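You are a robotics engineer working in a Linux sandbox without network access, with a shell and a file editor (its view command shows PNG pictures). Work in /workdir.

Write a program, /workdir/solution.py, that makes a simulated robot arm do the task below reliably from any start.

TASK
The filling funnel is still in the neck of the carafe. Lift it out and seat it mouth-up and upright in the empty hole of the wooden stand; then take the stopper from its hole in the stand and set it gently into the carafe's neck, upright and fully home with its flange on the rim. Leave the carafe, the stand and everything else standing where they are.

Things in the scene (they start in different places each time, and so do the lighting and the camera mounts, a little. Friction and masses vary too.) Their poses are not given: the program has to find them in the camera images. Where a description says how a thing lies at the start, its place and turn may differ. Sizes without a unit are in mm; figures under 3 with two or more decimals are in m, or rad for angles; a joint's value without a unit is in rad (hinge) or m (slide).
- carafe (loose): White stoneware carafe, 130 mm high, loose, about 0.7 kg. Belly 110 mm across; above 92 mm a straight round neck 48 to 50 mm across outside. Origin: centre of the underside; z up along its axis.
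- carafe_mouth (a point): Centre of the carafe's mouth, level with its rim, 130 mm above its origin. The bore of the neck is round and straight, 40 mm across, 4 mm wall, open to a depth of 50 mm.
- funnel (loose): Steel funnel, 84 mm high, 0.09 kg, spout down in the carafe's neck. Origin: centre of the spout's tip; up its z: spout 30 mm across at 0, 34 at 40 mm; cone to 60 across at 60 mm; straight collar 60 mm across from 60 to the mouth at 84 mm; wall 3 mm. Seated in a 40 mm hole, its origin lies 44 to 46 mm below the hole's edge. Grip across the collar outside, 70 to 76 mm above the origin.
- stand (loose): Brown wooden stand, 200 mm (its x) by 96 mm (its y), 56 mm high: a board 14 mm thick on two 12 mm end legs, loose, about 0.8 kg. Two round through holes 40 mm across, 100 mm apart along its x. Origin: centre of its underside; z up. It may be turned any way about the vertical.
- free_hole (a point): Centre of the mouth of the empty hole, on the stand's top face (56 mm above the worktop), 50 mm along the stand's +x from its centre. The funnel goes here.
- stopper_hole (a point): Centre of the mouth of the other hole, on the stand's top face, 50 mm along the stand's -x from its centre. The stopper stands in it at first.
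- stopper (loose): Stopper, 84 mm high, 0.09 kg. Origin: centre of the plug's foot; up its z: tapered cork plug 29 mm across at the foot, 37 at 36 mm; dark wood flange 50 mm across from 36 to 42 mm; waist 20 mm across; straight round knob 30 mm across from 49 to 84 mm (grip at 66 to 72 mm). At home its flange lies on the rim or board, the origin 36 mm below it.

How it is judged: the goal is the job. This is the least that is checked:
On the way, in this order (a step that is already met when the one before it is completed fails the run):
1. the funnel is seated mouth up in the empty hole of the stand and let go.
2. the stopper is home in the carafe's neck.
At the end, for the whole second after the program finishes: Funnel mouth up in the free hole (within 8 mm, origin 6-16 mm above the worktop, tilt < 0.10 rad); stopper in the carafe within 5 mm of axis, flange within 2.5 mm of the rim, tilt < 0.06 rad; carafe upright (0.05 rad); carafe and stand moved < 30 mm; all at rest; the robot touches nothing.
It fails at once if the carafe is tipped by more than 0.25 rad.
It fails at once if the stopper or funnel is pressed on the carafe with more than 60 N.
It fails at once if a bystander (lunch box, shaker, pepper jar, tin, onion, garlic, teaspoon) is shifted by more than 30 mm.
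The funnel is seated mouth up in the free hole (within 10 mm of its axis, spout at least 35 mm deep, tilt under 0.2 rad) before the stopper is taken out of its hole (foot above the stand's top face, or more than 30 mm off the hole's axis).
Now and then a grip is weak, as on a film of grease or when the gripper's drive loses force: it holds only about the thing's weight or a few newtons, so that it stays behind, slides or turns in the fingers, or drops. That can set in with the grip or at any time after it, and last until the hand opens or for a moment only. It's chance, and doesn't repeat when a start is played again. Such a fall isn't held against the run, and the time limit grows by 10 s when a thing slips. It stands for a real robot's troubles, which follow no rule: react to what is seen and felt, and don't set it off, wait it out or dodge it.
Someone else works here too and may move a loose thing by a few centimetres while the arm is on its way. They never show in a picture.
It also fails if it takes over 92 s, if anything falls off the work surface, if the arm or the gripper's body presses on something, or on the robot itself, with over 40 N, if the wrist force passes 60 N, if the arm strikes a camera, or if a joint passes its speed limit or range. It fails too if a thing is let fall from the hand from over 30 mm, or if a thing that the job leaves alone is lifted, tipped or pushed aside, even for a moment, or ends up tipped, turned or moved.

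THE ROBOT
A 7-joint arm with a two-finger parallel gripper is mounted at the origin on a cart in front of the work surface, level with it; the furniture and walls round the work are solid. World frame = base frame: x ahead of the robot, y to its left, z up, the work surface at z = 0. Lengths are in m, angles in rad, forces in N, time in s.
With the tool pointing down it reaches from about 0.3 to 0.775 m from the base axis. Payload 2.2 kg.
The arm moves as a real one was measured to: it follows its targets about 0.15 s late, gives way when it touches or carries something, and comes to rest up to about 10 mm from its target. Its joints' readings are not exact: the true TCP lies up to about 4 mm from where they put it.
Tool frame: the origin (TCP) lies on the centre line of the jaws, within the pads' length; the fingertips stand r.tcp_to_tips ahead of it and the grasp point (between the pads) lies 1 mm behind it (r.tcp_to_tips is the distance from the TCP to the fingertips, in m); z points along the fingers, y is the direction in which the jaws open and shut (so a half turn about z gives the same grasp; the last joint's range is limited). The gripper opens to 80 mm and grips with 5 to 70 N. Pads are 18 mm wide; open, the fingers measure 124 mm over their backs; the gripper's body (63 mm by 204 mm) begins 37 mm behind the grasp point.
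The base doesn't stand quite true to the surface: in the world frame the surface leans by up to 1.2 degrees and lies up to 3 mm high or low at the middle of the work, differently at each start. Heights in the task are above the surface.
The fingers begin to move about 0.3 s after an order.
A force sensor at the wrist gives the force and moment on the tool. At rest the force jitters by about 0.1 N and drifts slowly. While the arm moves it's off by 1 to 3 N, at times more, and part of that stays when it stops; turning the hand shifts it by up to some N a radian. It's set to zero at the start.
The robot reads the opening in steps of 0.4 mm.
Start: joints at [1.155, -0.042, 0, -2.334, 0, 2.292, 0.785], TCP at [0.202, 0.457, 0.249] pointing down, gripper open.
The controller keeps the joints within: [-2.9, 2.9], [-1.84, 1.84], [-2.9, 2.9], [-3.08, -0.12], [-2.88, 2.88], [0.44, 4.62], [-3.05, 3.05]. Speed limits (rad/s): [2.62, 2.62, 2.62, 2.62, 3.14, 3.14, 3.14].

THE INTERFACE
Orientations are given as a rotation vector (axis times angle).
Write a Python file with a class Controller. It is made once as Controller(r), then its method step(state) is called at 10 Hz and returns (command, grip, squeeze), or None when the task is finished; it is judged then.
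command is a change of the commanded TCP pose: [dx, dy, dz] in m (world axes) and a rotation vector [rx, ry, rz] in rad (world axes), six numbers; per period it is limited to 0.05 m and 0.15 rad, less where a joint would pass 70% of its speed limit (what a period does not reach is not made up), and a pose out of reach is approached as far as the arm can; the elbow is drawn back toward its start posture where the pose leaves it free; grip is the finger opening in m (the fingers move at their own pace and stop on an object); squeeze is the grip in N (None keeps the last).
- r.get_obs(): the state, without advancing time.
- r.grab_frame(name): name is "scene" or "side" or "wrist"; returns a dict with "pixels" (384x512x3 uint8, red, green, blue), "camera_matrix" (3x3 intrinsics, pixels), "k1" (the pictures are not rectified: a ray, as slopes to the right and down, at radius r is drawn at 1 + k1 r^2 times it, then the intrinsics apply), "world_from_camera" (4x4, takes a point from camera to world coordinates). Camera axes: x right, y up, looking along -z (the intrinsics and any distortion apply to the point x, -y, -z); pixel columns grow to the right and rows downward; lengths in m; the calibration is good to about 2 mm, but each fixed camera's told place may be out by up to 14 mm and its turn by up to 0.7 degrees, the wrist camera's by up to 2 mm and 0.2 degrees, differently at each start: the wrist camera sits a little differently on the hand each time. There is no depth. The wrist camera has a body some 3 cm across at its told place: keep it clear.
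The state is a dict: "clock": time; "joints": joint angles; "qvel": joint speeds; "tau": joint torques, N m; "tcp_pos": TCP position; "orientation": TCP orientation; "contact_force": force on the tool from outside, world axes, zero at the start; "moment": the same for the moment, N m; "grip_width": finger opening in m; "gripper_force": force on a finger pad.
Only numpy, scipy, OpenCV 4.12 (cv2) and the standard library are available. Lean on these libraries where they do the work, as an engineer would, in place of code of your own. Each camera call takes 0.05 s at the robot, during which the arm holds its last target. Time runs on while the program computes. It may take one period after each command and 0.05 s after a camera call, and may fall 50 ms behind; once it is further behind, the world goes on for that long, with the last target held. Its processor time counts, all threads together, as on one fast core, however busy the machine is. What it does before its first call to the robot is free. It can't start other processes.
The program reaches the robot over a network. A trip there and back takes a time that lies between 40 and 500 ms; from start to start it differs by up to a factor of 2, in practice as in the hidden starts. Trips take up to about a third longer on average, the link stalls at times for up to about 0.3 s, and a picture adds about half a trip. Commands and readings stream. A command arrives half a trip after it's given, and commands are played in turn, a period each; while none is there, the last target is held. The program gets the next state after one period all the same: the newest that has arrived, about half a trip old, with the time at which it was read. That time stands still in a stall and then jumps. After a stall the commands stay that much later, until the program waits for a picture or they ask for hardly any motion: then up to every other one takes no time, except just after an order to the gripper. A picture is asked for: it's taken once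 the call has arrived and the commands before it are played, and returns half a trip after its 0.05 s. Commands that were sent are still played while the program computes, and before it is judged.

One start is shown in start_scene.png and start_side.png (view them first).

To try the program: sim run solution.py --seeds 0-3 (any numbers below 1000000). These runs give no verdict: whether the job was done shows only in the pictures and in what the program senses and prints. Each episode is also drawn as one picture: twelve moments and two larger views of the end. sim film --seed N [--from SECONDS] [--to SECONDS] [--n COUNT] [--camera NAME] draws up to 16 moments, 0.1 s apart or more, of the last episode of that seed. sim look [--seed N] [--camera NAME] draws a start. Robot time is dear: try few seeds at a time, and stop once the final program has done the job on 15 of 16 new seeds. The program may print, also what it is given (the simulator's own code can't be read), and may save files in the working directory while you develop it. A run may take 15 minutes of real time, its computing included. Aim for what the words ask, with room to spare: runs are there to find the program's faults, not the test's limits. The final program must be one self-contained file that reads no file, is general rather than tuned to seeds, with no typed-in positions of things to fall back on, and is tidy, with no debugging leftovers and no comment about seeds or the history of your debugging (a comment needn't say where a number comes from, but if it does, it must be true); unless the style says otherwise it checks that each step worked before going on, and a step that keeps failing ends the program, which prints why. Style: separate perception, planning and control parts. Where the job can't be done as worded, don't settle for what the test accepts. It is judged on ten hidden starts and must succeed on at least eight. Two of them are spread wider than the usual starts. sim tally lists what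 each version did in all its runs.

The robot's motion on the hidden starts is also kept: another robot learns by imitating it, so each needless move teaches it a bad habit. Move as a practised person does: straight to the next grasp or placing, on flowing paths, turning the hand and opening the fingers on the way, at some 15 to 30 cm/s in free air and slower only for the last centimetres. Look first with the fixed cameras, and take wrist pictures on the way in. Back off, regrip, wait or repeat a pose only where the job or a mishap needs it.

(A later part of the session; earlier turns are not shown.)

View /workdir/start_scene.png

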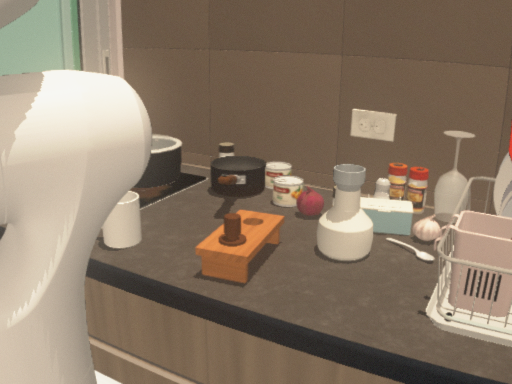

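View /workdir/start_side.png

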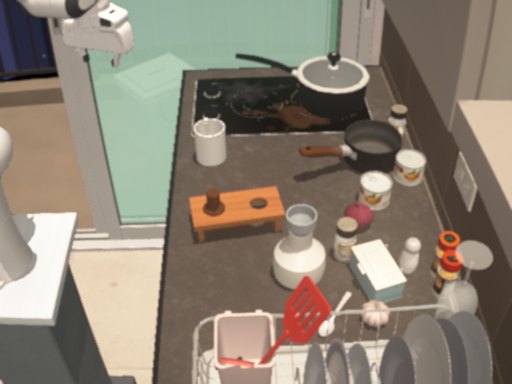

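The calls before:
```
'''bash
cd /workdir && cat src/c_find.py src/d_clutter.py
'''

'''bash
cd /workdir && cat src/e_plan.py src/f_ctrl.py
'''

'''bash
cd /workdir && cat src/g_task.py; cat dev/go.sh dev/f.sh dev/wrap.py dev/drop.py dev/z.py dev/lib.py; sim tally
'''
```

```text

# How far a pose may be from its guess (three shifts, three turns):
RESTING = np.array([5 * MM, 5 * MM, 4 * MM, 0.008, 0.008, 0.05])       # a thing on the worktop
SLIDING = np.array([5 * MM, 5 * MM, 0.1 * MM, 0.001, 0.001, 0.05])     # the same, its height known
SEATED = np.array([2 * MM, 2 * MM, 1 * MM, 0.02, 0.02, 0])             # a part in a hole
LOOSE = np.array([5 * MM, 5 * MM, 3 * MM, 0.08, 0.08, 0.08])           # a part anywhere else
SURE, SEEN = 0.72, 0.55  # support at which a fit needs no rival, and at which it is believed at all


def best_of(fits):
    return max(fits, key=lambda fit: fit.support)


def locate(picture, model, guess, span, turns=(0.0,), screens=(), sigma=RESTING):
    """Pose of a model within span of the guess, turned about the vertical by about one of turns."""
    shape, offset = model[-1]
    step = 3 * np.linalg.norm(carry(guess @ offset, shape.centre) - picture.eye) / picture.focal
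    shifts = level_shifts(span, step)
    found = best_of(match(picture, model, nudge(guess, np.r_[0, 0, 0, turn * UP]), shifts, screens)
                    for turn in turns)
    sight = unit(carry(found.pose @ offset, shape.centre) - picture.eye)
    shifts = level_shifts(step, step / 2) + sigma[2] * np.linspace(-2.4, 2.4, 9)[:, None, None] * sight
    found = match(picture, model, found.pose, shifts.reshape(-1, 3), screens)
    return refine(picture, model, found.pose, sigma, screens, spans=(4, 3, 2))


def relocate(picture, model, guess, screens, sigma):
    """Pose of the carafe or stand expected at the guess; looks further afield in case it has been moved."""
    searches = [(24 * MM, (0.0,)), (80 * MM, (0.0,))]
    if model[0][0] is BOARD:
        searches.append((80 * MM, np.linspace(-0.45, 0.45, 12)))
    best = Fit(guess, 0.0)
    for span, turns in searches:
        best = best_of([best, locate(picture, model, guess, span, turns, screens, sigma)])
        if best.support > SURE:
            break
    return best


def locate_part(picture, shape, guess, screens, sigma, span=0.0):
    """Pose of a funnel or stopper within span of the guess."""
    pivot = pose(shape.centre)
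    model, start = [(shape, inverse(pivot))], guess @ pivot
    if span:
        fit = locate(picture, model, start, span, screens=screens, sigma=sigma)
    else:
        fit = refine(picture, model, start, sigma, screens)
    return Fit(fit.pose @ inverse(pivot), fit.support)


def locate_held(picture, shape, hand, opening, held):
    """Pose in the tool frame of the part between the fingers, last known to be at held."""
    fingers = placed(hand_model(opening), hand)
    axes = hand[:3, :3]
    sigma = np.array([3 * MM, 1 * MM, 4 * MM, 0.015, 0.08, 0])
    model = [(shape, held)]

    def search(turns, span):
        shifts = level_shifts(span, 1.2 * MM)[:, [0, 2, 1]] @ axes.T
        found = best_of(match(picture, model, hand @ pose(turn=(0, turn, 0)), shifts, fingers) for turn in turns)
        return refine(picture, model, found.pose, sigma, fingers, axes)

    fit = search([0.0], 4 * MM)
    if fit.support < SURE:
        fit = best_of([fit, search(np.linspace(-0.15, 0.15, 5), 22 * MM)])
    if fit.support < SEEN:
        fit = best_of([fit, search(np.linspace(-1.4, 1.4, 29), 22 * MM)])
    return Fit(inverse(hand) @ fit.pose @ held, fit.support)


def sideways_mount_error(picture, hand, opening):
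    """How far right of its told place the wrist camera sits, from the symmetry of the dark pads."""
    pads = np.round(picture.project(carry(hand, [(0, side * (opening / 2 + 4 * MM), 0) for side in (-1, 1)])))
    (left, right), row = np.sort(pads[:, 0]).astype(int), int(pads[0, 1])
    band = np.minimum(picture.rgb[row - 20:row + 30].mean(2), 100)
    mirrored = cv2.flip(band[:, right - 22:right + 23], 1)
    scores = cv2.matchTemplate(band[:, left - 34:left + 35], mirrored, cv2.TM_CCOEFF_NORMED)[0]
    peak = int(np.clip(scores.argmax(), 1, len(scores) - 2))
    curve = np.polyfit([-1, 0, 1], scores[peak - 1:peak + 2], 2)
    middle = (left + peak - 12 - curve[1] / (2 * curve[0]) + right) / 2
    depth = (hand[:3, 3] - picture.eye) @ picture.axes[:, 2]
    error = (picture.matrix[0, 2] - middle) * depth / picture.focal
    return error if scores[peak] > 0.7 and abs(error) < 3 * MM else 0.0


def reach_grid(step):
    """Worktop positions ahead of the robot, as far as the arm reaches."""
    return np.stack(np.meshgrid(np.arange(0.3, 0.8, step), np.arange(-0.5, 0.55, step), 0.0), -1)[:, :, 0]


def peaks(scores, count, spacing):
    """Indices of the highest local maxima."""
    tops = np.argwhere(scores == cv2.dilate(scores, np.ones((spacing, spacing), np.uint8)))
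    return [tuple(top) for top in tops[np.argsort(-scores[tuple(tops.T)])[:count]]]


def colour_planes(picture):
    return cv2.split(cv2.cvtColor(picture.rgb / 255, cv2.COLOR_RGB2HSV))


def fuse(pictures, fits, height):
    """One pose on the worktop from the fits in the fixed cameras, and how well they bear it out.

    Each fit fixes the line of sight to the point at the given height; the lines are intersected.
    """
    weights = np.array([ramp(fit.support, 0.25, 0.7) + 1e-3 for fit in fits])
    points = [carry(fit.pose, height * UP) for fit in fits]
    across = [np.eye(3) - np.outer(*2 * [unit(point - picture.eye)]) for picture, point in zip(pictures, points)]
    level = 3 * np.outer(UP, UP)
    meet = np.linalg.solve(level + sum(w * A for w, A in zip(weights, across)),
                           level @ UP * height + sum(w * A @ p for w, A, p in zip(weights, across, points)))
    miss = max(w * np.linalg.norm(A @ (meet - p)) for w, A, p in zip(weights, across, points))
    heading = np.angle(sum(w * complex(*fit.pose[:2, 0]) for w, fit in zip(weights, fits)))
    support = np.mean([fit.support for fit in fits]) - 0.2 * ramp(miss, 15 * MM, 30 * MM)
    return Fit(pose((*meet[:2], 0), heading * UP), support)


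def survey_carafe(pictures):
    """Find the carafe in the fixed cameras: pale bottle-shaped patches, told apart by their edges."""
    grid = reach_grid(10 * MM)
    inside = [(45, 15), (45, 35), (45, 55), (30, 70), (15, 30), (15, 90), (15, 115), (15, 150)]
    outside = [(66, 10), (66, 30), (66, 50), (52, 90), (38, 115), (38, 125), (42, 140), (42, 160)]
    probes = np.array([(side * r, z) for r, z in inside + outside for side in (-1, 1)]) * MM
    signs = np.repeat([1, -1], len(probes) // 2).astype(np.float32)
    scores = 0
    for picture in pictures:
        _, saturation, value = colour_planes(picture)
        pale = ramp(saturation, 0.36, 0.26) * ramp(value, 0.45, 0.6)
        sideways = unit(np.cross(grid - picture.eye, UP)).reshape(-1, 1, 3)
        points = grid.reshape(-1, 1, 3) + probes[:, :1] * sideways + probes[:, 1:] * UP
        score = (sample(pale, picture.project(points)) @ signs).reshape(grid.shape[:2])
        scores = scores + cv2.dilate(score, np.ones((3, 3), np.uint8)) + 0.3 * score
    best = Fit(pose(), 0.0)
    for peak in peaks(scores, 6, 7):
        fits = [locate(picture, CARAFE_WITH_FUNNEL, pose(grid[peak]), 55 * MM) for picture in pictures]
        best = best_of([best, fuse(pictures, fits, 0.1)])
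        if best.support > SURE:
            break
    return best


def survey_stand(pictures):
    """Find the stand in the fixed cameras: a wood-coloured oblong, with the stopper at one end."""
    cell = 5 * MM
    grid = reach_grid(cell)
    plan = 0
    for picture in pictures:
        hue, saturation, value = colour_planes(picture)
        wood = ramp(saturation, 0.42, 0.55) * ramp(np.abs(hue - 27), 17, 11) * ramp(value, 0.35, 0.5)
        steepness = unit(picture.eye - grid.mean((0, 1)))[2] ** 2
        plan = plan + float(steepness) * sample(wood, picture.project(grid + Board.TOP * UP))
    headings = np.linspace(0, np.pi, 18, endpoint=False)
    ticks = np.arange(-26, 27) * cell
    scores = []
    for heading in headings:
        local = (ticks + 1j * ticks[:, None]) * np.exp(-1j * heading)
        beyond = np.maximum(np.abs(local.real) - Board.HALF[0], np.abs(local.imag) - Board.HALF[1])
        inside, border = beyond < 0, (beyond > 0) & (beyond < 20 * MM)
        scores.append(cv2.filter2D(plan, -1, (inside / inside.sum() - border / border.sum()).astype(np.float32)))
    best = Fit(pose(), 0.0)
    for peak in peaks(np.max(scores, 0), 2, 21):
        heading = headings[np.argmax([score[peak] for score in scores])]
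        for end in (0, np.pi):
            guess = pose(grid[peak], (heading + end) * UP)
            fits = [locate(picture, STAND_WITH_STOPPER, guess, 55 * MM, np.linspace(-0.3, 0.3, 5))
                    for picture in pictures]
            best = best_of([best, fuse(pictures, fits, Board.TOP)])
        if best.support > SEEN:
            break
    return best


def silhouette(picture, bodies, margin=2):
    """Mask of the pixels within margin of the convex hulls of the placed bodies."""
    mask = np.zeros(picture.rgb.shape[:2], np.uint8)
    for shape, T in bodies:
        pixels = np.clip(picture.project(carry(T, shape.skin)), -2000, 2000).round().astype(np.int32)
        cv2.fillConvexPoly(mask, cv2.convexHull(pixels), 1)
    return cv2.dilate(mask, np.ones((2 * margin + 1,) * 2, np.uint8)) > 0


def tone_at(picture, points):
    pixels = picture.project(points)
    return np.median(sample(picture.tones, pixels[None, picture.shows(pixels)])[0], axis=0)


def likeness(picture, tone):
    """How closely each pixel has the given colour, in light or in shade (0..1)."""
    offset = picture.tones - tone.astype(np.float32)
    allowed = 0.045 + 0.17 * np.linalg.norm(tone[1:])
    return np.exp(-(offset[..., 1] ** 2 + offset[..., 2] ** 2) / (2 * allowed ** 2) - (offset[..., 0] / 0.2) ** 4)


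def resting_pose(shape, place, slope, heading):
    """Pose of a shape resting with its middle above place, its axis rising by slope toward heading."""
    T = pose(turn=heading * UP) @ pose(turn=(0, np.pi / 2 - slope, 0))
    return pose(place - np.r_[carry(T, shape.centre)[:2], carry(T, shape.skin)[:, 2].min()]) @ T


def search_fallen(picture, part, tone, stand, screens):
    """Look for a part on the worktop or the stand: patches of its colour, tried in every resting pose."""
    shape, alike = part.shape, likeness(picture, tone)
    patch = 0.014 * picture.focal / picture.eye[2]
    blobs = cv2.GaussianBlur(alike * ~silhouette(picture, [body for body in screens if body[0] is not BOARD], 0),
                             (0, 0), patch)
    blobs -= 0.7 * cv2.GaussianBlur(blobs, (0, 0), 3 * patch)
    places = []
    for row, column in peaks(blobs, 14, 2 * int(2 * patch) + 1):
        ray = picture.ray((column, row))
        for level in (Board.TOP, 0):
            place = picture.eye + ray * (stand[2, 3] + level + shape.radius - picture.eye[2]) / ray[2] - shape.radius * UP
            supported = level == 0 or BOARD.distance(carry(inverse(stand), [place]))[0] < 10 * MM
            if supported and 0.3 < np.hypot(*place[:2]) < 0.85:
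                places.append(place)
    shifts = level_shifts(28 * MM, 3 * picture.eye[2] / picture.focal)
    attitudes = [(np.pi / 2, 0), (-np.pi / 2, 0), *product(part.slopes[:1], np.linspace(0, 2 * np.pi, 30, endpoint=False))]
    best = Fit(pose(), 0.0)
    for place in places[:6]:
        tries = [(match(picture, [(shape, pose())], resting_pose(shape, place, *attitude), shifts, screens), attitude)
                 for attitude in attitudes]
        for rough, (slope, heading) in sorted(tries, key=lambda pair: -pair[0].support)[:3]:
            under = np.r_[carry(rough.pose, shape.centre)[:2], place[2]]
            for slope in part.slopes if slope in part.slopes else (slope,):
                fit = locate_part(picture, shape, resting_pose(shape, under, slope, heading), screens, LOOSE, 8 * MM)
                colour = alike[silhouette(picture, [(shape, fit.pose)], 0)].mean() if fit.support else 0
                best = best_of([best, Fit(fit.pose, fit.support * ramp(colour, 0.1, 0.3))])
        if best.support > SURE:
            break
    return best


class Clutter:
    """Where unknown things may stand: a point is free if some picture shows bare worktop behind it.

    Each picture is tied to the stand as it shows it, which takes out the cameras' placing errors.
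    """

    def __init__(self):
        self.views = []

    def add(self, picture, stand, known, screens=()):
        """known are the bodies accounted for elsewhere; nothing is learnt behind the screens."""
        covered, screened = silhouette(picture, known), silhouette(picture, screens)
        pixels = picture.project(carry(stand, level_shifts(0.25, 0.015)))
        columns, rows = pixels[picture.shows(pixels)].astype(int).T
        around = picture.tones[rows, columns][~(covered | screened)[rows, columns]]
        if len(around) > 20:
            offset = picture.tones - np.median(around, axis=0)
            shade = offset[..., 0] / Picture.CHANNELS[0].sum()
            bare = (np.hypot(offset[..., 1], offset[..., 2]) < 0.075) & (shade > -0.85) & (shade < 0.42)
            self.views.append((picture, cv2.blur(np.float32((bare | covered) & ~screened), (3, 3)), stand))

    def doubt(self, points, stand):
        """For each point, 0 if it is seen to be free and 1 if something may be there."""
        local = carry(inverse(stand), points)
        free = [sample(mask, picture.project(carry(T, local))[None])[0] for picture, mask, T in self.views]
        return 1 - np.max([np.zeros(len(points)), *free], axis=0)


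class Scene:
    """What is known of the things, kept up to date from pictures."""

    def __init__(self, pictures):
        carafe, stand = survey_carafe(pictures), survey_stand(pictures)
        self.support = min(carafe.support, stand.support)
        self.poses = {CARAFE: carafe.pose, BOARD: stand.pose}
        self.viewed_from = {}  # pose of the wrist camera when it last located each holder
        self.sockets = {part: part.origin for part in PARTS}  # the hole each part is in, or None
        self.parts = {part: self.seat(part.origin) for part in PARTS}  # pose of each part, None if unknown
        self.tones = {}
        self.clutter = Clutter()
        for picture in pictures:
            shown = locate(picture, STAND_WITH_STOPPER, stand.pose, 24 * MM).pose
            self.clutter.add(picture, shown, placed(self.bodies(), shown @ inverse(stand.pose)))

    def seat(self, socket):
        return self.poses[socket[0]] @ socket[1]

    def bodies(self, but=()):
        known = [*self.poses.items(), *((part.shape, T) for part, T in self.parts.items() if T is not None)]
        return [body for body in known if body[0] not in but]

    def put(self, part, socket=None, T=None):
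        self.sockets[part] = socket
        self.parts[part] = self.seat(socket) if T is None and socket else T

    def is_home(self, part):
        return self.sockets[part] is part.home

    def is_seated(self, part, socket, T):
        """Whether a part at pose T is down in the socket."""
        local = inverse(self.seat(socket)) @ T
        middle = carry(local, part.depth * UP) - part.depth * UP
        return np.hypot(*middle[:2]) < 4.5 * MM and abs(middle[2]) < 3.5 * MM and tilt(local) < 0.08

    def doubt(self, points):
        return self.clutter.doubt(points, self.poses[BOARD])

    def note_clutter(self, picture, screens):
        self.clutter.add(picture, self.poses[BOARD], self.bodies(), screens)

    def see_holder(self, picture, holder, screens):
        """Locate the carafe or the stand with what sits in it; returns whether it was seen."""
        inside = [part for part, socket in self.sockets.items() if socket and socket[0] is holder]
        model = [(holder, pose()), *((part.shape, self.sockets[part][1]) for part in inside)]
        others = [*screens, *self.bodies(but=[shape for shape, _ in model])]
        # The height found earlier holds only for a like view, as the arm's errors change with its posture.
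        last = self.viewed_from.get(holder)
        like_view = last is not None and np.abs(last[2] - picture.pose[2]).max() < 0.07
        fit = relocate(picture, model, self.poses[holder], others, SLIDING if like_view else RESTING)
        if fit.support < SEEN:
            return False
        self.poses[holder], self.viewed_from[holder] = fit.pose, picture.pose
        for part in inside:
            self.put(part, self.sockets[part])
        return True

    def see_part(self, picture, part, screens):
        """Confirm and refine a part's pose, or else forget it; returns whether it was seen."""
        socket, others = self.sockets[part], [*screens, *self.bodies(but=[part.shape])]
        fit = Fit(None, 0.0)
        if socket:
            fit = locate_part(picture, part.shape, self.parts[part], others, SEATED)
        if fit.support < SURE:
            fit = best_of([fit, locate_part(picture, part.shape, self.parts[part], others, LOOSE, 30 * MM)])
        if not self._accept(part, fit):
            return False
        if part not in self.tones:
            self.tones[part] = tone_at(picture, carry(fit.pose, level_shifts(10 * MM, 2 * MM) + part.grip_height * UP))
        return True

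    def find_part(self, picture, part, screens):
        """Look everywhere for a part; returns whether it was found."""
        others = [*screens, *self.bodies(but=[part.shape])]
        sockets = [(holder, pose(np.r_[offset[:2, 3], height - part.depth])) for holder, offset, height in
                   [(CARAFE, pose(), CARAFE.height), (BOARD, FUNNEL_IN_STAND, Board.TOP), (BOARD, STOPPER_IN_STAND, Board.TOP)]]
        fit = best_of(locate_part(picture, part.shape, self.seat(socket), others, LOOSE, 6 * MM) for socket in sockets)
        if fit.support < SURE:
            fit = best_of([fit, search_fallen(picture, part, self.tones[part], self.poses[BOARD], others)])
        return self._accept(part, fit)

    def _accept(self, part, fit):
        if fit.support < SEEN:
            self.put(part)
            return False
        seated_in = [socket for socket in (part.origin, part.home) if self.is_seated(part, socket, fit.pose)]
        self.put(part, seated_in[0] if seated_in else None, fit.pose)
        return True
```

```text

# ------------------------------------------------------------------ planning

FREE_SPEED, NEAR_SPEED, CLOSE_SPEED = 0.28, 0.13, 0.06  # m/s: in free air, closing in, in among things
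LOOK_SPEED = 0.04       # m/s on reaching the place where a wrist picture is taken
ACCELERATION = 0.6      # m/s^2
TURN_SPEED = 1.0        # rad/s
USUAL_YAW = np.pi / 2   # camera on the left, jaws fore and aft: the hand is narrow along the worktop
TOUCH_SPEED = 0.016     # m/s over the last millimetres to a seat
CARRY_HEIGHT = 0.235    # of the TCP, at which a carried part passes over everything
LOOKOUT_HEIGHT = 0.31
GRASP_POINT = pose((0, 0, -1 * MM))
RELEASE_GAP = 12 * MM   # by how much the fingers open to let go
UPRIGHT = 0.5           # rad; a part tilted by less is taken from straight above

# Per joint: link length, link offset, link twist in quarter turns.
LINKS = [(0, 0.333, 0), (0, 0, -1), (0, 0.316, 1), (0.0825, 0, 1), (-0.0825, 0.384, -1), (0, 0, 1), (0.088, 0, 1)]
LINK_POSES = [pose((length, 0, 0), (twist * np.pi / 2, 0, 0)) @ pose(offset * UP) for length, offset, twist in LINKS]
TOOL = pose((0, 0, 0.2096), (0, 0, -np.pi / 4))
JOINT_RANGE = np.array([(-2.9, 2.9), (-1.84, 1.84), (-2.9, 2.9), (-3.08, -0.12), (-2.88, 2.88), (0.44, 4.62), (-3.05, 3.05)])
JOINT_SPEED = np.array([2.62] * 4 + [3.14] * 3)
ELBOW_PULL = 0.066 * np.array([0, 0, 1, 0, 1, 0, 0])  # per period, toward the start posture


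def kinematics(joints):
    """Tool pose and Jacobian."""
    T, frames = np.eye(4), []
    for link, angle in zip(LINK_POSES, joints):
        T = T @ link @ pose(turn=angle * UP)
        frames.append(T)
    T, frames = T @ TOOL, np.array(frames)
    axes = frames[:, :3, 2]
    return T, np.c_[np.cross(axes, T[:3, 3] - frames[:, :3, 3]), axes].T


def track(joints, target):
    """The joints, and the Jacobian, after one period of following the target."""
    joints = joints * (1 - ELBOW_PULL)
    for _ in range(2):
        T, J = kinematics(joints)
        joints = joints + J.T @ np.linalg.solve(J @ J.T + 1e-4 * np.eye(6), difference(target, T))
    return joints, J


def joints_after(joints, path):
    """The joints at the end of a path, or None if it strains their range, speed or reach."""
    for target in path:
        last, joints = joints, track(joints, target)[0]
        margin = np.minimum(joints - JOINT_RANGE[:, 0], JOINT_RANGE[:, 1] - joints)
        if margin.min() < 0.12 or joints[3] > -0.7 or (np.abs(joints - last) > 0.55 * JOINT_SPEED * PERIOD).any():
            return None
    return joints


def hand_pose(position, yaw, lean=0.0):
    """Tool pose pointing down with the camera toward yaw; lean tips the fingers away from the camera."""
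    return pose(position, Rotation.from_euler("ZYX", [yaw, lean, np.pi]).as_rotvec())


def hand_angles(hand):
    """Yaw, lean and roll of a tool pose, with the yaw counted within the last joint's travel."""
    yaw, lean, roll = Rotation.from_matrix(hand[:3, :3] * [1, -1, -1]).as_euler("ZYX")
    middle = np.arctan2(hand[1, 3], hand[0, 3]) + np.pi / 4
    return np.array([middle + (yaw - middle + np.pi) % (2 * np.pi) - np.pi, lean, roll])


def rounded(corners, cuts):
    """Dense points along a polyline whose inner corners are cut by (before, after) lengths."""
    share = np.linspace(0, 1, 20)[:, None]
    points = [corners[0][None]]
    for last, corner, following, (before, after) in zip(corners, corners[1:], corners[2:], cuts):
        entry, leaving = corner + before * unit(last - corner), corner + after * unit(following - corner)
        points.append((1 - share) ** 2 * entry + 2 * share * (1 - share) * corner + share ** 2 * leaving)
    points = np.vstack(points + [corners[-1]])
    length = np.r_[0, np.cumsum(np.linalg.norm(np.diff(points, axis=0), axis=1))]
    marks = np.linspace(0, length[-1], max(5, int(length[-1] / MM)))
    return np.stack([np.interp(marks, length, axis) for axis in points.T], 1)


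def schedule(start, goal, points, limits, turning, speeds):
    """Poses a period apart along the points, within the speed limits.

    The hand turns from start to goal over the points flagged as turning; speeds are those at the ends.
    """
    step = max(np.linalg.norm(np.diff(points, axis=0), axis=1).mean(), 1e-6)
    share = np.cumsum(turning) / max(turning.sum(), 1)
    share = share * share * (3 - 2 * share)
    first, last = hand_angles(start), hand_angles(goal)
    twist = np.gradient(share, step) * np.linalg.norm(last - first)
    bend = np.linalg.norm(np.gradient(np.gradient(points, step, axis=0), step, axis=0), axis=1)
    square = np.minimum.reduce([limits ** 2, (TURN_SPEED / (twist + 1e-6)) ** 2, 2 * ACCELERATION / (bend + 1e-6)])
    square[[0, -1]] = np.minimum(square[[0, -1]], np.square(speeds))
    gain = 2 * ACCELERATION * step * np.arange(len(points))
    square = np.minimum.accumulate(square - gain) + gain
    speed = np.sqrt(np.maximum(np.minimum.accumulate((square + gain)[::-1])[::-1] - gain, 0))
    times = np.r_[0, np.cumsum(2 * step / (speed[1:] + speed[:-1]))]
    ticks = np.linspace(0, times[-1], int(np.ceil(times[-1] / PERIOD - 0.2)) + 1)[1:]
    track = np.c_[points, first + share[:, None] * (last - first)]
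    rows = np.stack([np.interp(ticks, times, column) for column in track.T], 1)
    return [pose(row[:3], Rotation.from_euler("ZYX", row[3:] + [0, 0, np.pi]).as_rotvec()) for row in rows] or [goal]


def plan_transit(start, goal, clear, cruise, steep=0.0, end_speed=LOOK_SPEED):
    """Straight up to height clear, in one arc across at height cruise, and straight down from height steep."""
    a, b = start[:3, 3], goal[:3, 3]
    across = np.linalg.norm((b - a)[:2])
    turn = np.linalg.norm(hand_angles(goal) - hand_angles(start))
    if across < 25 * MM and turn < 0.3:
        clear = cruise = steep = 0.0
    clear, steep = max(clear, a[2]), max(steep, b[2])
    top = max(cruise, clear + 2 * MM, steep)
    cut = min(across / 2, 0.09)
    points = rounded([a, np.r_[a[:2], top], np.r_[b[:2], top], b], [(top - clear, cut), (cut, top - steep)])
    leaving = (np.linalg.norm(points[:, :2] - a[:2], axis=1) < MM) & (points[:, 2] < clear)
    turning = ~leaving & ((points[:, 2] >= steep) | (np.linalg.norm(points[:, :2] - b[:2], axis=1) > MM))
    return schedule(start, goal, points, np.where(leaving, NEAR_SPEED, FREE_SPEED), turning, (0, end_speed))


def plan_descent(start, goal, entry, feeling=0.0):
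    """Swing onto the vertical through the goal above height entry, then straight down.

    The last stretch, of length feeling, is taken at touching speed.
    """
    a, b = start[:3, 3], goal[:3, 3]
    across = np.linalg.norm((b - a)[:2])
    lined_up = min(max(entry + 14 * MM, a[2] - 2.5 * across - 10 * MM), a[2] - MM)
    corner = np.r_[b[:2], (a[2] + lined_up) / 2]
    points = rounded([a, corner, b], [(np.linalg.norm(corner - a), corner[2] - lined_up)])
    limits = np.where(points[:, 2] > entry, NEAR_SPEED, CLOSE_SPEED)
    limits = np.minimum(limits, TOUCH_SPEED + 4.0 * np.maximum(0, points[:, 2] - b[2] - feeling))
    return schedule(start, goal, points, limits, points[:, 2] >= min(entry, lined_up), (LOOK_SPEED, 0))


def finger_probes(opening, margin):
    """Points on the fingers, whose backs are thickened by margin, in the tool frame."""
    return np.array([(x, side * (opening / 2 + share * (thickness + margin)), z)
                     for x, side, share in product((-0.009, 0, 0.009), (-1, 1), (0.2, 0.6, 1))
                     for z, thickness in ((0.007, 0.011), (-0.008, 0.015), (-0.024, 0.022))])


# Points on the gripper's body, the wrist camera and the wrist, in the tool frame.
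BODY_PROBES = np.array([*product((-0.03, 0, 0.03), np.linspace(-0.102, 0.102, 13), (-0.038, -0.065, -0.095)),
                        *product((0.055, 0.08, 0.097), (-0.017, 0.017), (-0.067, -0.1)),
                        *product((-0.045, 0, 0.045), (-0.045, 0, 0.045), (-0.14, -0.2))])


def clearances(hand, opening, scene, ignored):
    """Least distances of the hand's body and fingers from known things, as it comes down to this pose."""
    least = []
    for probes in (BODY_PROBES, finger_probes(opening, 0)):
        points = (carry(hand, probes) + np.arange(3)[:, None, None] * 0.035 * UP).reshape(-1, 3)
        least.append(min(points[:, 2].min() - scene.poses[BOARD][2, 3] + 4 * MM,
                         *(shape.distance(carry(inverse(T), points)).min() for shape, T in scene.bodies(ignored))))
    return least


def has_room(hand, opening, scene, ignored=()):
    body, fingers = clearances(hand, opening, scene, ignored)
    return body > 5 * MM and fingers > 0


def crowding(hand, opening, scene, ignored=()):
    """Cost of the hand's nearness, at this pose, to the known things and the clutter."""
    body_gap, finger_gap = clearances(hand, opening, scene, ignored)
    body = carry(hand, BODY_PROBES)
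    exposure = 1.5 + 10 * ramp(body[:, 2], 0.11, 0.06)  # low down there is more to hit
    return (2 * ramp(body_gap, 15 * MM, 0) + ramp(finger_gap, 6 * MM, 0) + (exposure * scene.doubt(body)).mean()
            + 4 * scene.doubt(carry(hand, finger_probes(opening, 8 * MM))).mean())


def yaw_cost(hand, present):
    """Cost of leaving the usual yaw and of turning from the present pose."""
    yaw = hand_angles(hand)[0]
    return 0.3 * abs(yaw - USUAL_YAW) + 0.05 * abs(yaw - hand_angles(present)[0])


# How a part is taken. For a lying part the yaw only tells which way the camera faces along its axis;
# roll turns the hand about that axis, and skew leaves it to the closing fingers to swing the part square.
Grasp = namedtuple("Grasp", "yaw lean roll skew", defaults=(0.0, 0.0, 0.0))


def grasp_pose(part, T, grasp):
    """Tool pose for taking a part at pose T."""
    yaw = grasp.yaw
    if tilt(T) > UPRIGHT:
        heading = np.arctan2(T[1, 2], T[0, 2])
        yaw = heading + np.pi * (np.cos(yaw - heading) < 0)
    turn = pose(turn=grasp.skew * UP) @ pose(turn=grasp.roll * T[:3, 2])
    return pose(carry(T, part.grip_height * UP)) @ turn @ hand_pose((0, 0, 0), yaw, grasp.lean) @ inverse(GRASP_POINT)


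def held_pose(part, T, grasp, hand):
    """Pose in the tool frame of a part at pose T, once the fingers have centred and squared it."""
    point = carry(T, part.grip_height * UP)
    held = inverse(hand) @ pose(point, grasp.skew * UP) @ pose(-point) @ T
    held[1, 3] -= carry(held, part.grip_height * UP)[1]
    return held


def grasp_choices(part, scene, present):
    """The grasps for which there is room, best first.

    A lying part is taken with the hand leaning over its top end, so that less lean is needed to seat it.
    """
    T = scene.parts[part]
    if scene.sockets[part] and scene.sockets[part][0] is CARAFE:
        return [Grasp(USUAL_YAW)]
    if tilt(T) < UPRIGHT:
        grasps = [Grasp(yaw) for yaw in USUAL_YAW + np.linspace(-1.5, 1.5, 21)]
    else:
        heading = np.arctan2(T[1, 2], T[0, 2])
        grasps = [Grasp(heading + np.pi * (side < 0), side * lean, roll, part.skew * skew) for side, lean, roll, skew
                  in product((-1, 1), np.linspace(0, 1, 6), (0, -0.2, 0.2, -0.4, 0.4), (0, -0.5, 0.5, -1, 1))
                  if tilt(T) - lean < 1.65]
    costs = {}
    for grasp in grasps:
        hand = grasp_pose(part, T, grasp)
        if has_room(hand, part.opening, scene, [part.shape]):
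            posture = yaw_cost(hand, present) if tilt(T) < UPRIGHT else (tilt(T) - abs(grasp.lean)) ** 2
            costs[grasp] = (crowding(hand, part.opening, scene, [part.shape]) + posture
                            + 0.7 * grasp.lean ** 2 + abs(grasp.roll) + 2 * abs(grasp.skew))
    return sorted(costs, key=costs.get)


def seating_pose(held, seat, yaw):
    """Tool pose, with the camera toward yaw, that puts the held part upright at its seat."""
    hand = hand_pose((0, 0, 0), yaw, np.arctan2(-held[0, 2], -held[2, 2]))
    hand = nudge(hand, np.r_[0, 0, 0, np.cross((hand @ held)[:3, 2], seat[:3, 2])])
    return pose(seat[:3, 3] - (hand @ held)[:3, 3]) @ hand


def seating_choices(part, held, scene, present, shunned):
    """Yaws at which to seat the held part, best first; those near the shunned ones come last."""
    seat = scene.seat(part.home)
    leaning = np.pi - tilt(held) > 0.3
    if part.home[0] is CARAFE and not leaning:
        return [USUAL_YAW]
    costs = {}
    for yaw in USUAL_YAW + (np.linspace(-np.pi, np.pi, 24, endpoint=False) if leaning else np.linspace(-1.5, 1.5, 21)):
        hand = seating_pose(held, seat, yaw)
        if has_room(hand, part.width + RELEASE_GAP, scene):
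            costs[yaw] = (crowding(hand, part.width + RELEASE_GAP, scene) + yaw_cost(hand, present)
                          + sum(ramp(abs(yaw - bad), 0.7, 0.2) for bad in shunned))
    return sorted(costs, key=costs.get)


def look_pose(goal, height):
    """Where to take the picture before going down to the goal: above it, and drawn back if the part is in the way."""
    yaw, lean, _ = hand_angles(goal)
    back = 0.13 * np.sin(max(0, -lean - 0.1))
    return pose((-back * np.cos(yaw), -back * np.sin(yaw), height + 0.4 * back)) @ goal


def lookouts(place, scene):
    """Hand poses from which to look for a part last seen at the place."""
    middle = (scene.poses[CARAFE] + scene.poses[BOARD])[:3, 3] / 2
    spots = [(place + middle) / 2, middle + [0, 0.2, 0], middle + [0, -0.12, 0]]
    return [hand_pose((*spot[:2], LOOKOUT_HEIGHT), USUAL_YAW) for spot in spots]


# ------------------------------------------------------------------- control

class Drag:
    """Predicts how far joint friction and damping will hold the hand off a moving reference.

    The constants describe the arm and were fitted to recordings of its motion.
    """

    JOINT_STIFFNESS, TOOL_STIFFNESS = np.diag([72, 57, 85, 13, 59, 38, 14.5]), np.diag([350] * 3 + [2] * 3)
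    JOINT_DAMPING, TOOL_DAMPING = np.diag([8.5, 7.3, 11, 3.9, 5, 2.4, 1.3]), np.diag([5.6] * 3 + [2.1] * 3)
    FRICTION = np.array([1.0, 1.4, 0.8, 0.5, 1.4, 1.2, 0.35])
    COMMON_LAG = 0.13

    def __init__(self, joints):
        self.joints, self.sliding = np.array(joints), np.zeros(7)

    def lead(self, reference):
        """Advance by one period; the step to add to the reference so that the hand stays on its path."""
        joints, J = track(self.joints, reference)
        change, self.joints = joints - self.joints, joints
        self.sliding = np.clip(self.sliding + np.clip(change / 0.003, -1.3, 1.3), -1, 1)
        speed = change / PERIOD
        torque = self.FRICTION * self.sliding + (self.JOINT_DAMPING + J.T @ self.TOOL_DAMPING @ J) @ speed
        return J @ (np.linalg.solve(self.JOINT_STIFFNESS + J.T @ self.TOOL_STIFFNESS @ J, torque)
                    - self.COMMON_LAG * speed)


class Arm:
    """Turns a reference pose into commands, making up for drag and for steady offsets."""

    LAG = 0.37  # s from giving a command to reading its effect
    STEADY = np.array([3 * MM] * 3 + [0.015] * 3)
    TRIM_LIMIT = np.array([5 * MM, 5 * MM, 0, 0.03, 0.03, 0])
    GAIN, FADE = 0.15, 0.1

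    def __init__(self, state):
        self.state = state
        self.reference = self.sent = self.hand
        self.drag = Drag(state["joints"])
        self.opening, self.squeeze = 0.08, 30.0
        self.trim, self.trimming = np.zeros(6), False
        self.aims = deque([(state["clock"], self.reference)], maxlen=12)

    @property
    def hand(self):
        return pose(self.state["tcp_pos"], self.state["orientation"])

    @property
    def width(self):
        return self.state["grip_width"]

    @property
    def force(self):
        return np.asarray(self.state["contact_force"])

    def read(self, state):
        fresh = state["clock"] > self.state["clock"]
        self.state = state
        if fresh and self.trimming:
            self._update_trim()

    def _update_trim(self):
        """Cancel the offset from the pose aimed at one lag ago, along the axes that were steady then."""
        hand, then = self.hand, self.state["clock"] - self.LAG
        times = [time for time, _ in self.aims]
        offsets = np.array([difference(hand, aim) for _, aim in self.aims])
        window = np.array([np.interp(then + np.array([-0.2, -0.1, 0, 0.1]), times, axis) for axis in offsets.T])
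        trust = 1 / (1 + (np.ptp(window, axis=1) / self.STEADY) ** 4)
        wanted = np.clip(-window[:, 2], -self.TRIM_LIMIT, self.TRIM_LIMIT)
        self.trim += self.GAIN * trust * (wanted - self.trim)

    def move_to(self, reference):
        self.trim *= np.exp(-np.linalg.norm((reference - self.reference)[:2, 3]) / self.FADE)
        self.reference = reference

    def command(self):
        aim = nudge(self.reference, self.trim)
        self.aims.append((max(self.state["clock"], self.aims[-1][0] + 0.7 * PERIOD), aim))
        step = difference(nudge(aim, self.drag.lead(self.reference)), self.sent)
        step /= max(1, np.linalg.norm(step[:3]) / 0.045, np.linalg.norm(step[3:]) / 0.14)
        self.sent = nudge(self.sent, step)
        return step, self.opening, self.squeeze

    def follow(self, path, stop=lambda: False):
        """Play a path; returns False if stop() cut it short."""
        for reference in path:
            if stop():
                return False
            self.move_to(reference)
            yield
        return True

    def wait(self, done, patience):
        """Hold until done(), for at most patience seconds of readings; returns whether it came true."""
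        deadline = self.state["clock"] + patience
        while not done():
            if self.state["clock"] > deadline:
                return False
            yield
        return True

    def miss(self):
        """Offset of the hand from the reference position."""
        return self.state["tcp_pos"] - self.reference[:3, 3]

    def holds(self, width):
        return abs(self.width - width) < 5 * MM

    def grips_firmly(self):
        return self.state["gripper_force"] > 0.4 * self.squeeze

    def descend(self, path, stop=lambda: False, touch_below=-np.inf):
        """Play a downward path and let the hand catch up, feeling for contact all the way.

        Returns "touched" for a light contact below height touch_below, "blocked" for a firm one
        above it, "stopped" if stop() came true, and "arrived" otherwise.
        """
        self.trimming = True
        forces, outcome = [], None

        def ended():
            nonlocal outcome
            low = self.state["tcp_pos"][2] < touch_below
            if not low or len(forces) < 3:
                forces.append(self.force)
            push = self.force - np.median(forces[-9:], axis=0)
            if stop():
                outcome = "stopped"
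            elif low and push[2] > 2.0:
                outcome = "touched"
            elif push[2] > 6 or np.linalg.norm(push) > 8:
                outcome = "blocked"
            return outcome is not None

        if (yield from self.follow(path, ended)):
            if touch_below > -np.inf:
                self.trimming = False
                yield from self.wait(ended, 0.7)
            else:
                yield from self.wait(lambda: ended() or (np.abs(self.miss()) < np.array([1.2, 1.2, 7]) * MM).all(), 0.7)
        if outcome is not None:
            self.trimming = False
            self.reference = raised(self.reference, max(0.0, self.miss()[2] + (3 * MM if outcome == "blocked" else -MM)))
        return outcome or "arrived"

    def close_on(self, width):
        """Shut the fingers; returns whether they have a firm grip on something that wide."""
        self.opening = 0.0
        yield from self.wait(lambda: self.width < width + 5 * MM, 1.6)
        self.trimming = False
        yield from self.wait(lambda: self.grips_firmly() or self.width < width - 6 * MM, 0.5)
        return self.holds(width) and self.grips_firmly()

    def let_go(self, width):
        """Open the fingers and wait until they are off a part that wide."""
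        self.opening = width + RELEASE_GAP
        yield from self.wait(lambda: self.width > width + 1.5 * MM, 1.5)


class Cameras:
    """Takes pictures; a wrist picture comes with the pose the hand had at that moment."""

    def __init__(self, robot, arm):
        self.robot, self.arm = robot, arm
        picture = self.take("wrist")
        self.mount = inverse(arm.hand) @ picture.pose
        self.mount_error = sideways_mount_error(picture, arm.hand, arm.width)

    def take(self, name, shift=0.0):
        frame = self.robot.grab_frame(name)
        self.arm.state = self.robot.get_obs()
        return Picture({**frame, "world_from_camera": frame["world_from_camera"] @ pose((shift, 0, 0))})

    def fixed(self):
        return [self.take("scene"), self.take("side")]

    def wrist(self):
        """A wrist picture, the hand's pose in it, and the bodies of the hand that screen the view."""
        picture = self.take("wrist", self.mount_error)
        hand = picture.pose @ inverse(self.mount @ pose((self.mount_error, 0, 0)))
        return picture, hand, placed(hand_model(self.arm.width), hand)
```

```text

# ---------------------------------------------------------------------- task

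class GiveUp(Exception):
    """A step keeps failing; the message says which."""


class Controller:
    """Runs the job as a script of generators, each of which yields once per period."""

    ATTEMPTS = 5

    def __init__(self, robot):
        self.arm = Arm(robot.get_obs())
        self.cameras = Cameras(robot, self.arm)
        self.scene = None
        self.clear = 0.0  # height to rise to before moving sideways
        self.last_seen = None
        self.script = self.run()

    def step(self, state):
        self.arm.read(state)
        try:
            next(self.script)
        except StopIteration:
            return None
        except GiveUp as reason:
            print(f"Stopped: {reason}.")
            return None
        return self.arm.command()

    def report(self, message):
        print(f"{self.arm.state['clock']:5.1f} s: {message}")

    def run(self):
        self.survey()
        attempts = dict.fromkeys(PARTS, 0)
        while (part := next((part for part in PARTS if not self.scene.is_home(part)), None)):
            if self.scene.parts[part] is None:
                yield from self.search(part)
                continue
            attempts[part] += 1
            if attempts[part] > self.ATTEMPTS:
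                raise GiveUp(f"the {part.name} is not seated after {self.ATTEMPTS} attempts")
            held = yield from self.pick(part)
            if held is not None and (yield from self.place(part, held)) and self.scene.is_home(THE_STOPPER):
                yield from self.withdraw(part)
        self.report("done: the funnel is in the stand and the stopper is in the carafe")

    def survey(self):
        for _ in range(3):
            self.scene = Scene(self.cameras.fixed())
            if self.scene.support > 0.35:
                return
        raise GiveUp("the fixed cameras do not show both the carafe and the stand")

    def first_reachable(self, options, what):
        """The first of the (choice, path, goal) options that the arm can follow all the way."""
        for choice, path, goal in options:
            if joints_after(self.arm.drag.joints, path + plan_descent(path[-1], goal, goal[2, 3])) is not None:
                return choice, path
        raise GiveUp(f"there is no room or reach for the hand at {what}")

    def travel(self, path, opening):
        """Follow a path with the hand empty, setting the fingers once they are clear."""
        for reference in path:
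            if reference[2, 3] >= self.clear:
                self.arm.opening = opening
            self.arm.move_to(reference)
            yield
        self.arm.opening, self.clear = opening, 0.0

    def pick(self, part):
        """Take the part from where it is; returns its pose in the tool frame, or None."""
        arm, scene = self.arm, self.scene
        socket, expected = scene.sockets[part], scene.parts[part]
        self.last_seen = expected[:3, 3]

        def options():
            for choice in grasp_choices(part, scene, arm.reference):
                grasp = grasp_pose(part, expected, choice)
                hover = raised(grasp, 0.06 if socket else 0.09)
                low_hop = socket is THE_STOPPER.origin and arm.reference[2, 3] < 0.12
                cruise = hover[2, 3] + 5 * MM if low_hop else CARRY_HEIGHT + 0.01
                yield choice, plan_transit(arm.reference, hover, self.clear, cruise, 0.0 if socket else 0.17), grasp

        choice, path = self.first_reachable(options(), f"the {part.name}")
        yield from self.travel(path, part.opening)

        picture, _, screens = self.cameras.wrist()
        if socket:
            scene.see_holder(picture, socket[0], screens)
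        if not scene.see_part(picture, part, screens):
            self.report(f"the {part.name} is not where it was")
            return None
        if socket is THE_STOPPER.origin and not (scene.see_part(picture, THE_FUNNEL, screens) and scene.is_home(THE_FUNNEL)):
            self.report("the funnel is not seen to be seated")
            return None
        found = scene.parts[part]
        if not socket and (np.linalg.norm(found[:3, 2] - expected[:3, 2]) > 0.25 or scene.is_home(part)):
            return None

        grasp = grasp_pose(part, found, choice)
        if not has_room(grasp, part.opening, scene, [part.shape]):
            return None
        self.clear = grasp[2, 3] + (40 * MM if socket else 0.13)
        entry = grasp[2, 3] + (22 * MM if socket else 60 * MM)
        if (yield from arm.descend(plan_descent(arm.reference, grasp, entry))) != "arrived":
            self.report(f"the hand met something on its way to the {part.name}")
            return None
        if not (yield from arm.close_on(part.width)):
            self.report(f"no firm grip on the {part.name}")
            yield from arm.let_go(part.width)
            return None
        return held_pose(part, found, choice, arm.hand)

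    def place(self, part, held):
        """Carry the held part to its home and seat it; returns whether it was let go there."""
        arm, scene = self.arm, self.scene
        grasp, taken_from = arm.reference, (scene.sockets[part], scene.parts[part])
        scene.put(part)
        self.clear = max(grasp[2, 3] + part.depth + 5 * MM, 0.16)

        def lost():
            return not arm.holds(part.width)

        def over_origin():
            return np.linalg.norm((arm.reference - grasp)[:2, 3]) < 3 * MM

        def options(shunned):
            for yaw in seating_choices(part, held, scene, arm.reference, shunned):
                goal = seating_pose(held, scene.seat(part.home), yaw)
                yield yaw, plan_transit(arm.reference, look_pose(goal, part.depth + 42 * MM), self.clear, CARRY_HEIGHT), goal

        shunned = []
        for _ in range(self.ATTEMPTS):
            yaw, path = self.first_reachable(options(shunned), f"the {part.name}'s seat")
            if not (yield from arm.follow(path, lambda: lost() or (over_origin() and not arm.grips_firmly()))):
                if not lost():
                    self.report(f"the grip on the {part.name} is weak; putting it back")
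                    yield from self.lower(part, grasp, lost)
                elif over_origin() or np.linalg.norm((arm.hand - grasp)[:2, 3]) < 5 * MM:
                    self.report(f"the {part.name} stayed behind")
                else:
                    break
                yield from self.release(part)
                scene.put(part, *taken_from)
                return False

            picture, hand, screens = self.cameras.wrist()
            fit = locate_held(picture, part.shape, hand, arm.width, held)
            if lost():
                break
            held = fit.pose if fit.support > SEEN else held
            screens.append((part.shape, hand @ held))
            if not scene.see_holder(picture, part.home[0], screens) and part.home[0] not in scene.viewed_from:
                self.report(f"the {part.name}'s seat is not in sight")
                scene.see_holder(self.cameras.wrist()[0], part.home[0], screens)
            if part.home[0] is BOARD:
                scene.note_clutter(picture, screens)
            goal = seating_pose(held, scene.seat(part.home), yaw)
            offset = difference(arm.reference, goal)
            self.clear = goal[2, 3] + part.depth + 20 * MM
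            if np.linalg.norm(offset[3:]) > 0.15 or offset[2] < part.depth + 18 * MM:
                self.report(f"the {part.name} has shifted in the fingers")
                continue
            if not has_room(goal, part.width + RELEASE_GAP, scene):
                continue

            outcome = yield from self.lower(part, goal, lost)
            if outcome == "stopped":
                break
            if outcome == "blocked":
                picture, hand, _ = self.cameras.wrist()
                fit = locate_held(picture, part.shape, hand, arm.width, held)
                held = fit.pose if fit.support > SEEN else held
                if not scene.is_seated(part, part.home, hand @ held):
                    self.report(f"the {part.name} does not go in")
                    shunned += [yaw] * int(arm.hand[2, 3] < goal[2, 3] + part.depth - 10 * MM)
                    continue
            yield from self.release(part)
            scene.put(part, part.home)
            return True
        else:
            raise GiveUp(f"the {part.name} does not go into its hole")
        self.report(f"the {part.name} has dropped")
        self.last_seen = arm.hand[:3, 3]
        yield from self.release(part)
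        return False

    def lower(self, part, goal, lost):
        """Lower the held part until it is felt to sit, which should be with the hand at the goal."""
        height = goal[2, 3]
        path = plan_descent(self.arm.reference, raised(goal, -4 * MM), height + part.depth + 3 * MM, 8 * MM)
        return (yield from self.arm.descend(path, lost, height + 6 * MM))

    def release(self, part):
        self.clear = self.arm.reference[2, 3] + 28 * MM
        yield from self.arm.let_go(part.width)

    def withdraw(self, part):
        """Lift the hand away and check that the part sits as it should."""
        arm, scene = self.arm, self.scene
        yield from self.travel(plan_transit(arm.reference, raised(arm.reference, 0.06), self.clear, 0.0, end_speed=0.0), arm.opening)
        picture, _, screens = self.cameras.wrist()
        scene.see_holder(picture, part.home[0], screens)
        if not (scene.see_part(picture, part, screens) and scene.is_home(part)):
            self.report(f"the {part.name} is not seen to be seated")

    def search(self, part):
        """Look over the worktop from above for a part that is missing."""
        arm, scene = self.arm, self.scene
        for lookout in lookouts(self.last_seen, scene):
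            yield from self.travel(plan_transit(arm.reference, lookout, self.clear, CARRY_HEIGHT, end_speed=0.0), 0.08)
            picture, _, screens = self.cameras.wrist()
            for holder in (BOARD, CARAFE):
                scene.see_holder(picture, holder, screens)
            found = scene.find_part(picture, part, screens)
            scene.note_clutter(picture, screens)
            if found:
                return
        raise GiveUp(f"the {part.name} is nowhere to be seen")
#!/bin/bash
# usage: go.sh seeds [extra.py]
cd /workdir; cat src/*.py $2 dev/wrap.py > dev/build.py
sim run dev/build.py --seeds $1 | tee data/last.txt
python3 - <<'P'
import re,os
for s,i in re.findall(r'seed (\d+): .*?LOG (\d+)',open('/workdir/data/last.txt').read(),re.S):
    if os.path.exists(f'/workdir/data/run_{i}.pkl'): os.rename(f'/workdir/data/run_{i}.pkl',f'/workdir/data/seed_{s}.pkl')
P
grep -v -e LOG -e printed -e drawn

import pickle as _pk, time as _t
np.set_printoptions(suppress=True,linewidth=200)
class _R:
    def __init__(s,r): s.r=r;s.pics=[];s.tcp_to_tips=r.tcp_to_tips
    def get_obs(s): return s.r.get_obs()
    def grab_frame(s,n):
        f=s.r.grab_frame(n);s.pics.append((n,f,s.r.get_obs()));return f
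_C=Controller
class Controller(_C):
    def __init__(s,r):
        s._r=_R(r);s._log=[];s._id=_t.time_ns();print('LOG',s._id);super().__init__(s._r)
    def _save(s): _pk.dump(dict(log=s._log,pics=s._r.pics,mount=s.cameras.mount,err=s.cameras.mount_error),open('/workdir/data/run_%d.pkl'%s._id,'wb'))
    def step(s,st):
        t=_t.process_time()
        try: out=super().step(st)
        except Exception: s._save();raise
        s._log.append((st,s.arm.reference,s.arm.trim.copy(),s.arm.opening,_t.process_time()-t,s.arm.sent))
        if out is None or len(s._log)%100==0 and len(s._log)>250: s._save()
        return out
_A=[None]
def _trace(name):
    f=globals()[name]
    def g(*a,**k):
        r=f(*a,**k);ref=a[4] if name=='locate_held' else a[2]
        if name=='search_fallen':ref=r.pose
        if not _A[0]: print('      %-13s %.2f %s d %s ax %s'%(name,r.support,(r.pose[:3,3]*1e3).round(),((r.pose-ref)[:3,3]*1e3).round(1),r.pose[:3,2].round(2)))
        return r
    def h(*a,**k):
        if name!='search_fallen':return g(*a,**k)
        _A[0]=1;r=f(*a,**k);_A[0]=None;print('      fallen %.2f'%r.support,(r.pose[:3,3]*1e3).round(),r.pose[:3,2].round(2));return r
    globals()[name]=h
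for _n in ('relocate','locate_part','locate_held','search_fallen'):_trace(_n)
_d=Arm.descend
def _descend(s,path,*a,**k):
    ex=[];g=_d(s,path,*a,**k);F=0
    while True:
        try: next(g)
        except StopIteration as e:
            print('%5.1f descend'%s.state['clock'],e.value,'end',((s.hand-path[-1])[:3,3]*1e3).round(1),'worst in last 35mm %.1f'%max(ex+[0]),'F',s.force.round(1),'yaw/lean',hand_angles(path[-1])[:2].round(2));return e.value
        d=(s.hand-path[-1])[:3,3]*1e3
        if d[2]<35:ex.append(np.hypot(*d[:2]))
        yield
Arm.descend=_descend

_cmd=Arm.command
def _command(s):
    step,op,sq=_cmd(s)
    if not hasattr(s,'inj'): s.inj=dict(rng=None,done=False,start=None,n=0)
    j=s.inj
    if op==0 and s.state['gripper_force']>20 and not j['done']:
        if j['rng'] is None:
            j['rng']=np.random.default_rng(int(s.hand[0,3]*1e6));j['w']=j['rng'].choice([.06,.03]);j['d']=j['rng'].uniform(.02,.2)
        if abs(s.width-j['w'])<.005:
            if j['start'] is None:j['start']=s.reference[:2,3].copy()
            if np.linalg.norm(s.reference[:2,3]-j['start'])>j['d']*.7:j['done']=True;j['n']=2;print('INJECT',j['w'],j['d'])
    if j['n']>0:
        j['n']-=1;op=j['w']+.008
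    return step,op,sq
Arm.command=_command
from lib import *
for s,look,part in (('22',4,THE_FUNNEL),('21',5,THE_FUNNEL),('20',6,THE_STOPPER),('23',7,THE_STOPPER),('23',9,THE_STOPPER)):
    d=pickle.load(open(f'data/drops/a{s}.pkl','rb'));sh=pose((d['err'],0,0))
    P=[Picture({**f,'world_from_camera':f['world_from_camera']@(sh if n=='wrist' else np.eye(4))}) for n,f,o in d['pics']]
    sc=Scene(P[1:3]);view=lambda k:(P[k],placed(hand_model(d['pics'][k][2]['grip_width']),P[k].pose@inverse(d['mount']@sh)))
    p,scr=view(3);sc.see_holder(p,CARAFE,scr);sc.see_part(p,THE_FUNNEL,scr)
    if part is THE_STOPPER:
        sc.put(THE_FUNNEL,THE_FUNNEL.home);p,scr=view(5 if s=='20' else 6);sc.see_holder(p,BOARD,scr);sc.see_part(p,part,scr)
    sc.put(part);p,scr=view(look);sc.see_holder(p,BOARD,scr);sc.see_holder(p,CARAFE,scr);t=time.time();print(s,sc.find_part(p,part,scr),sc.tones[part].round(2).tolist(),sc.parts[part][:3,3]*1e3,sc.parts[part][:3,2].round(2).tolist(),time.time()-t);sc.note_clutter(p,scr)
    t=time.time();g=grasp_choices(part,sc,hand_pose((.5,0,.3),1.57));print(len(g),time.time()-t)
    for c in g[:3]:h=grasp_pose(part,sc.parts[part],c);print('   ',np.round(c,2).tolist(),np.array(clearances(h,part.opening,sc,[part.shape]))*1e3,crowding(h,part.opening,sc,[part.shape]))
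import glob,pickle,time,sys
for f in sorted(glob.glob('/workdir/src/*.py')): exec(compile(open(f).read(),f,'exec'))
np.set_printoptions(suppress=True,linewidth=200,precision=1)
def draw(pic,bodies,screens=(),z=3,im=None,col=(0,255,0)):
    if im is None: im=cv2.resize(pic.rgb[:,:,::-1].astype(np.uint8),None,fx=z,fy=z,interpolation=cv2.INTER_CUBIC)
    o=outline_of(pic,bodies,screens)
    for p,w in zip(pic.project(o.points),o.weights):
        cv2.circle(im,tuple(((p+.5)*z*16-8).round().astype(int).tolist()),16,col if w==1 else (255,255,0),-1,cv2.LINE_AA,4)
    return im
version 1, dev/probe.py: 2 runs, on seeds 0-1; peak wrist force 0 N, highest fall 0 mm, largest shift of a thing to be left alone 0 mm
version 2, dev/probe.py: 16 runs, on seeds 0-15; peak wrist force 0 N, highest fall 0 mm, largest shift of a thing to be left alone 0 mm
version 3, dev/hover.py: 3 runs, on seeds 0,3,6; peak wrist force 4 N, highest fall 0 mm, largest shift of a thing to be left alone 0 mm
version 4, dev/build.py: 3 runs, on seeds 0-2; peak wrist force 6 N, highest fall 0 mm, largest shift of a thing to be left alone 2 mm
version 5, dev/build.py: 8 runs, on seeds 3-10; peak wrist force 11 N, highest fall 24 mm, largest shift of a thing to be left alone 2 mm
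version 6, dev/build.py: 4 runs, on seeds 4-5,9,11; peak wrist force 0 N, highest fall 0 mm, largest shift of a thing to be left alone 0 mm
version 7, dev/build.py: 4 runs, on seeds 4-5,9,11; peak wrist force 8 N, highest fall 0 mm, largest shift of a thing to be left alone 2 mm
version 8, dev/build.py: 4 runs, on seeds 20-23; peak wrist force 40 N, highest fall 139 mm, largest shift of a thing to be left alone 27 mm
The program as it stands hasn't run.
```

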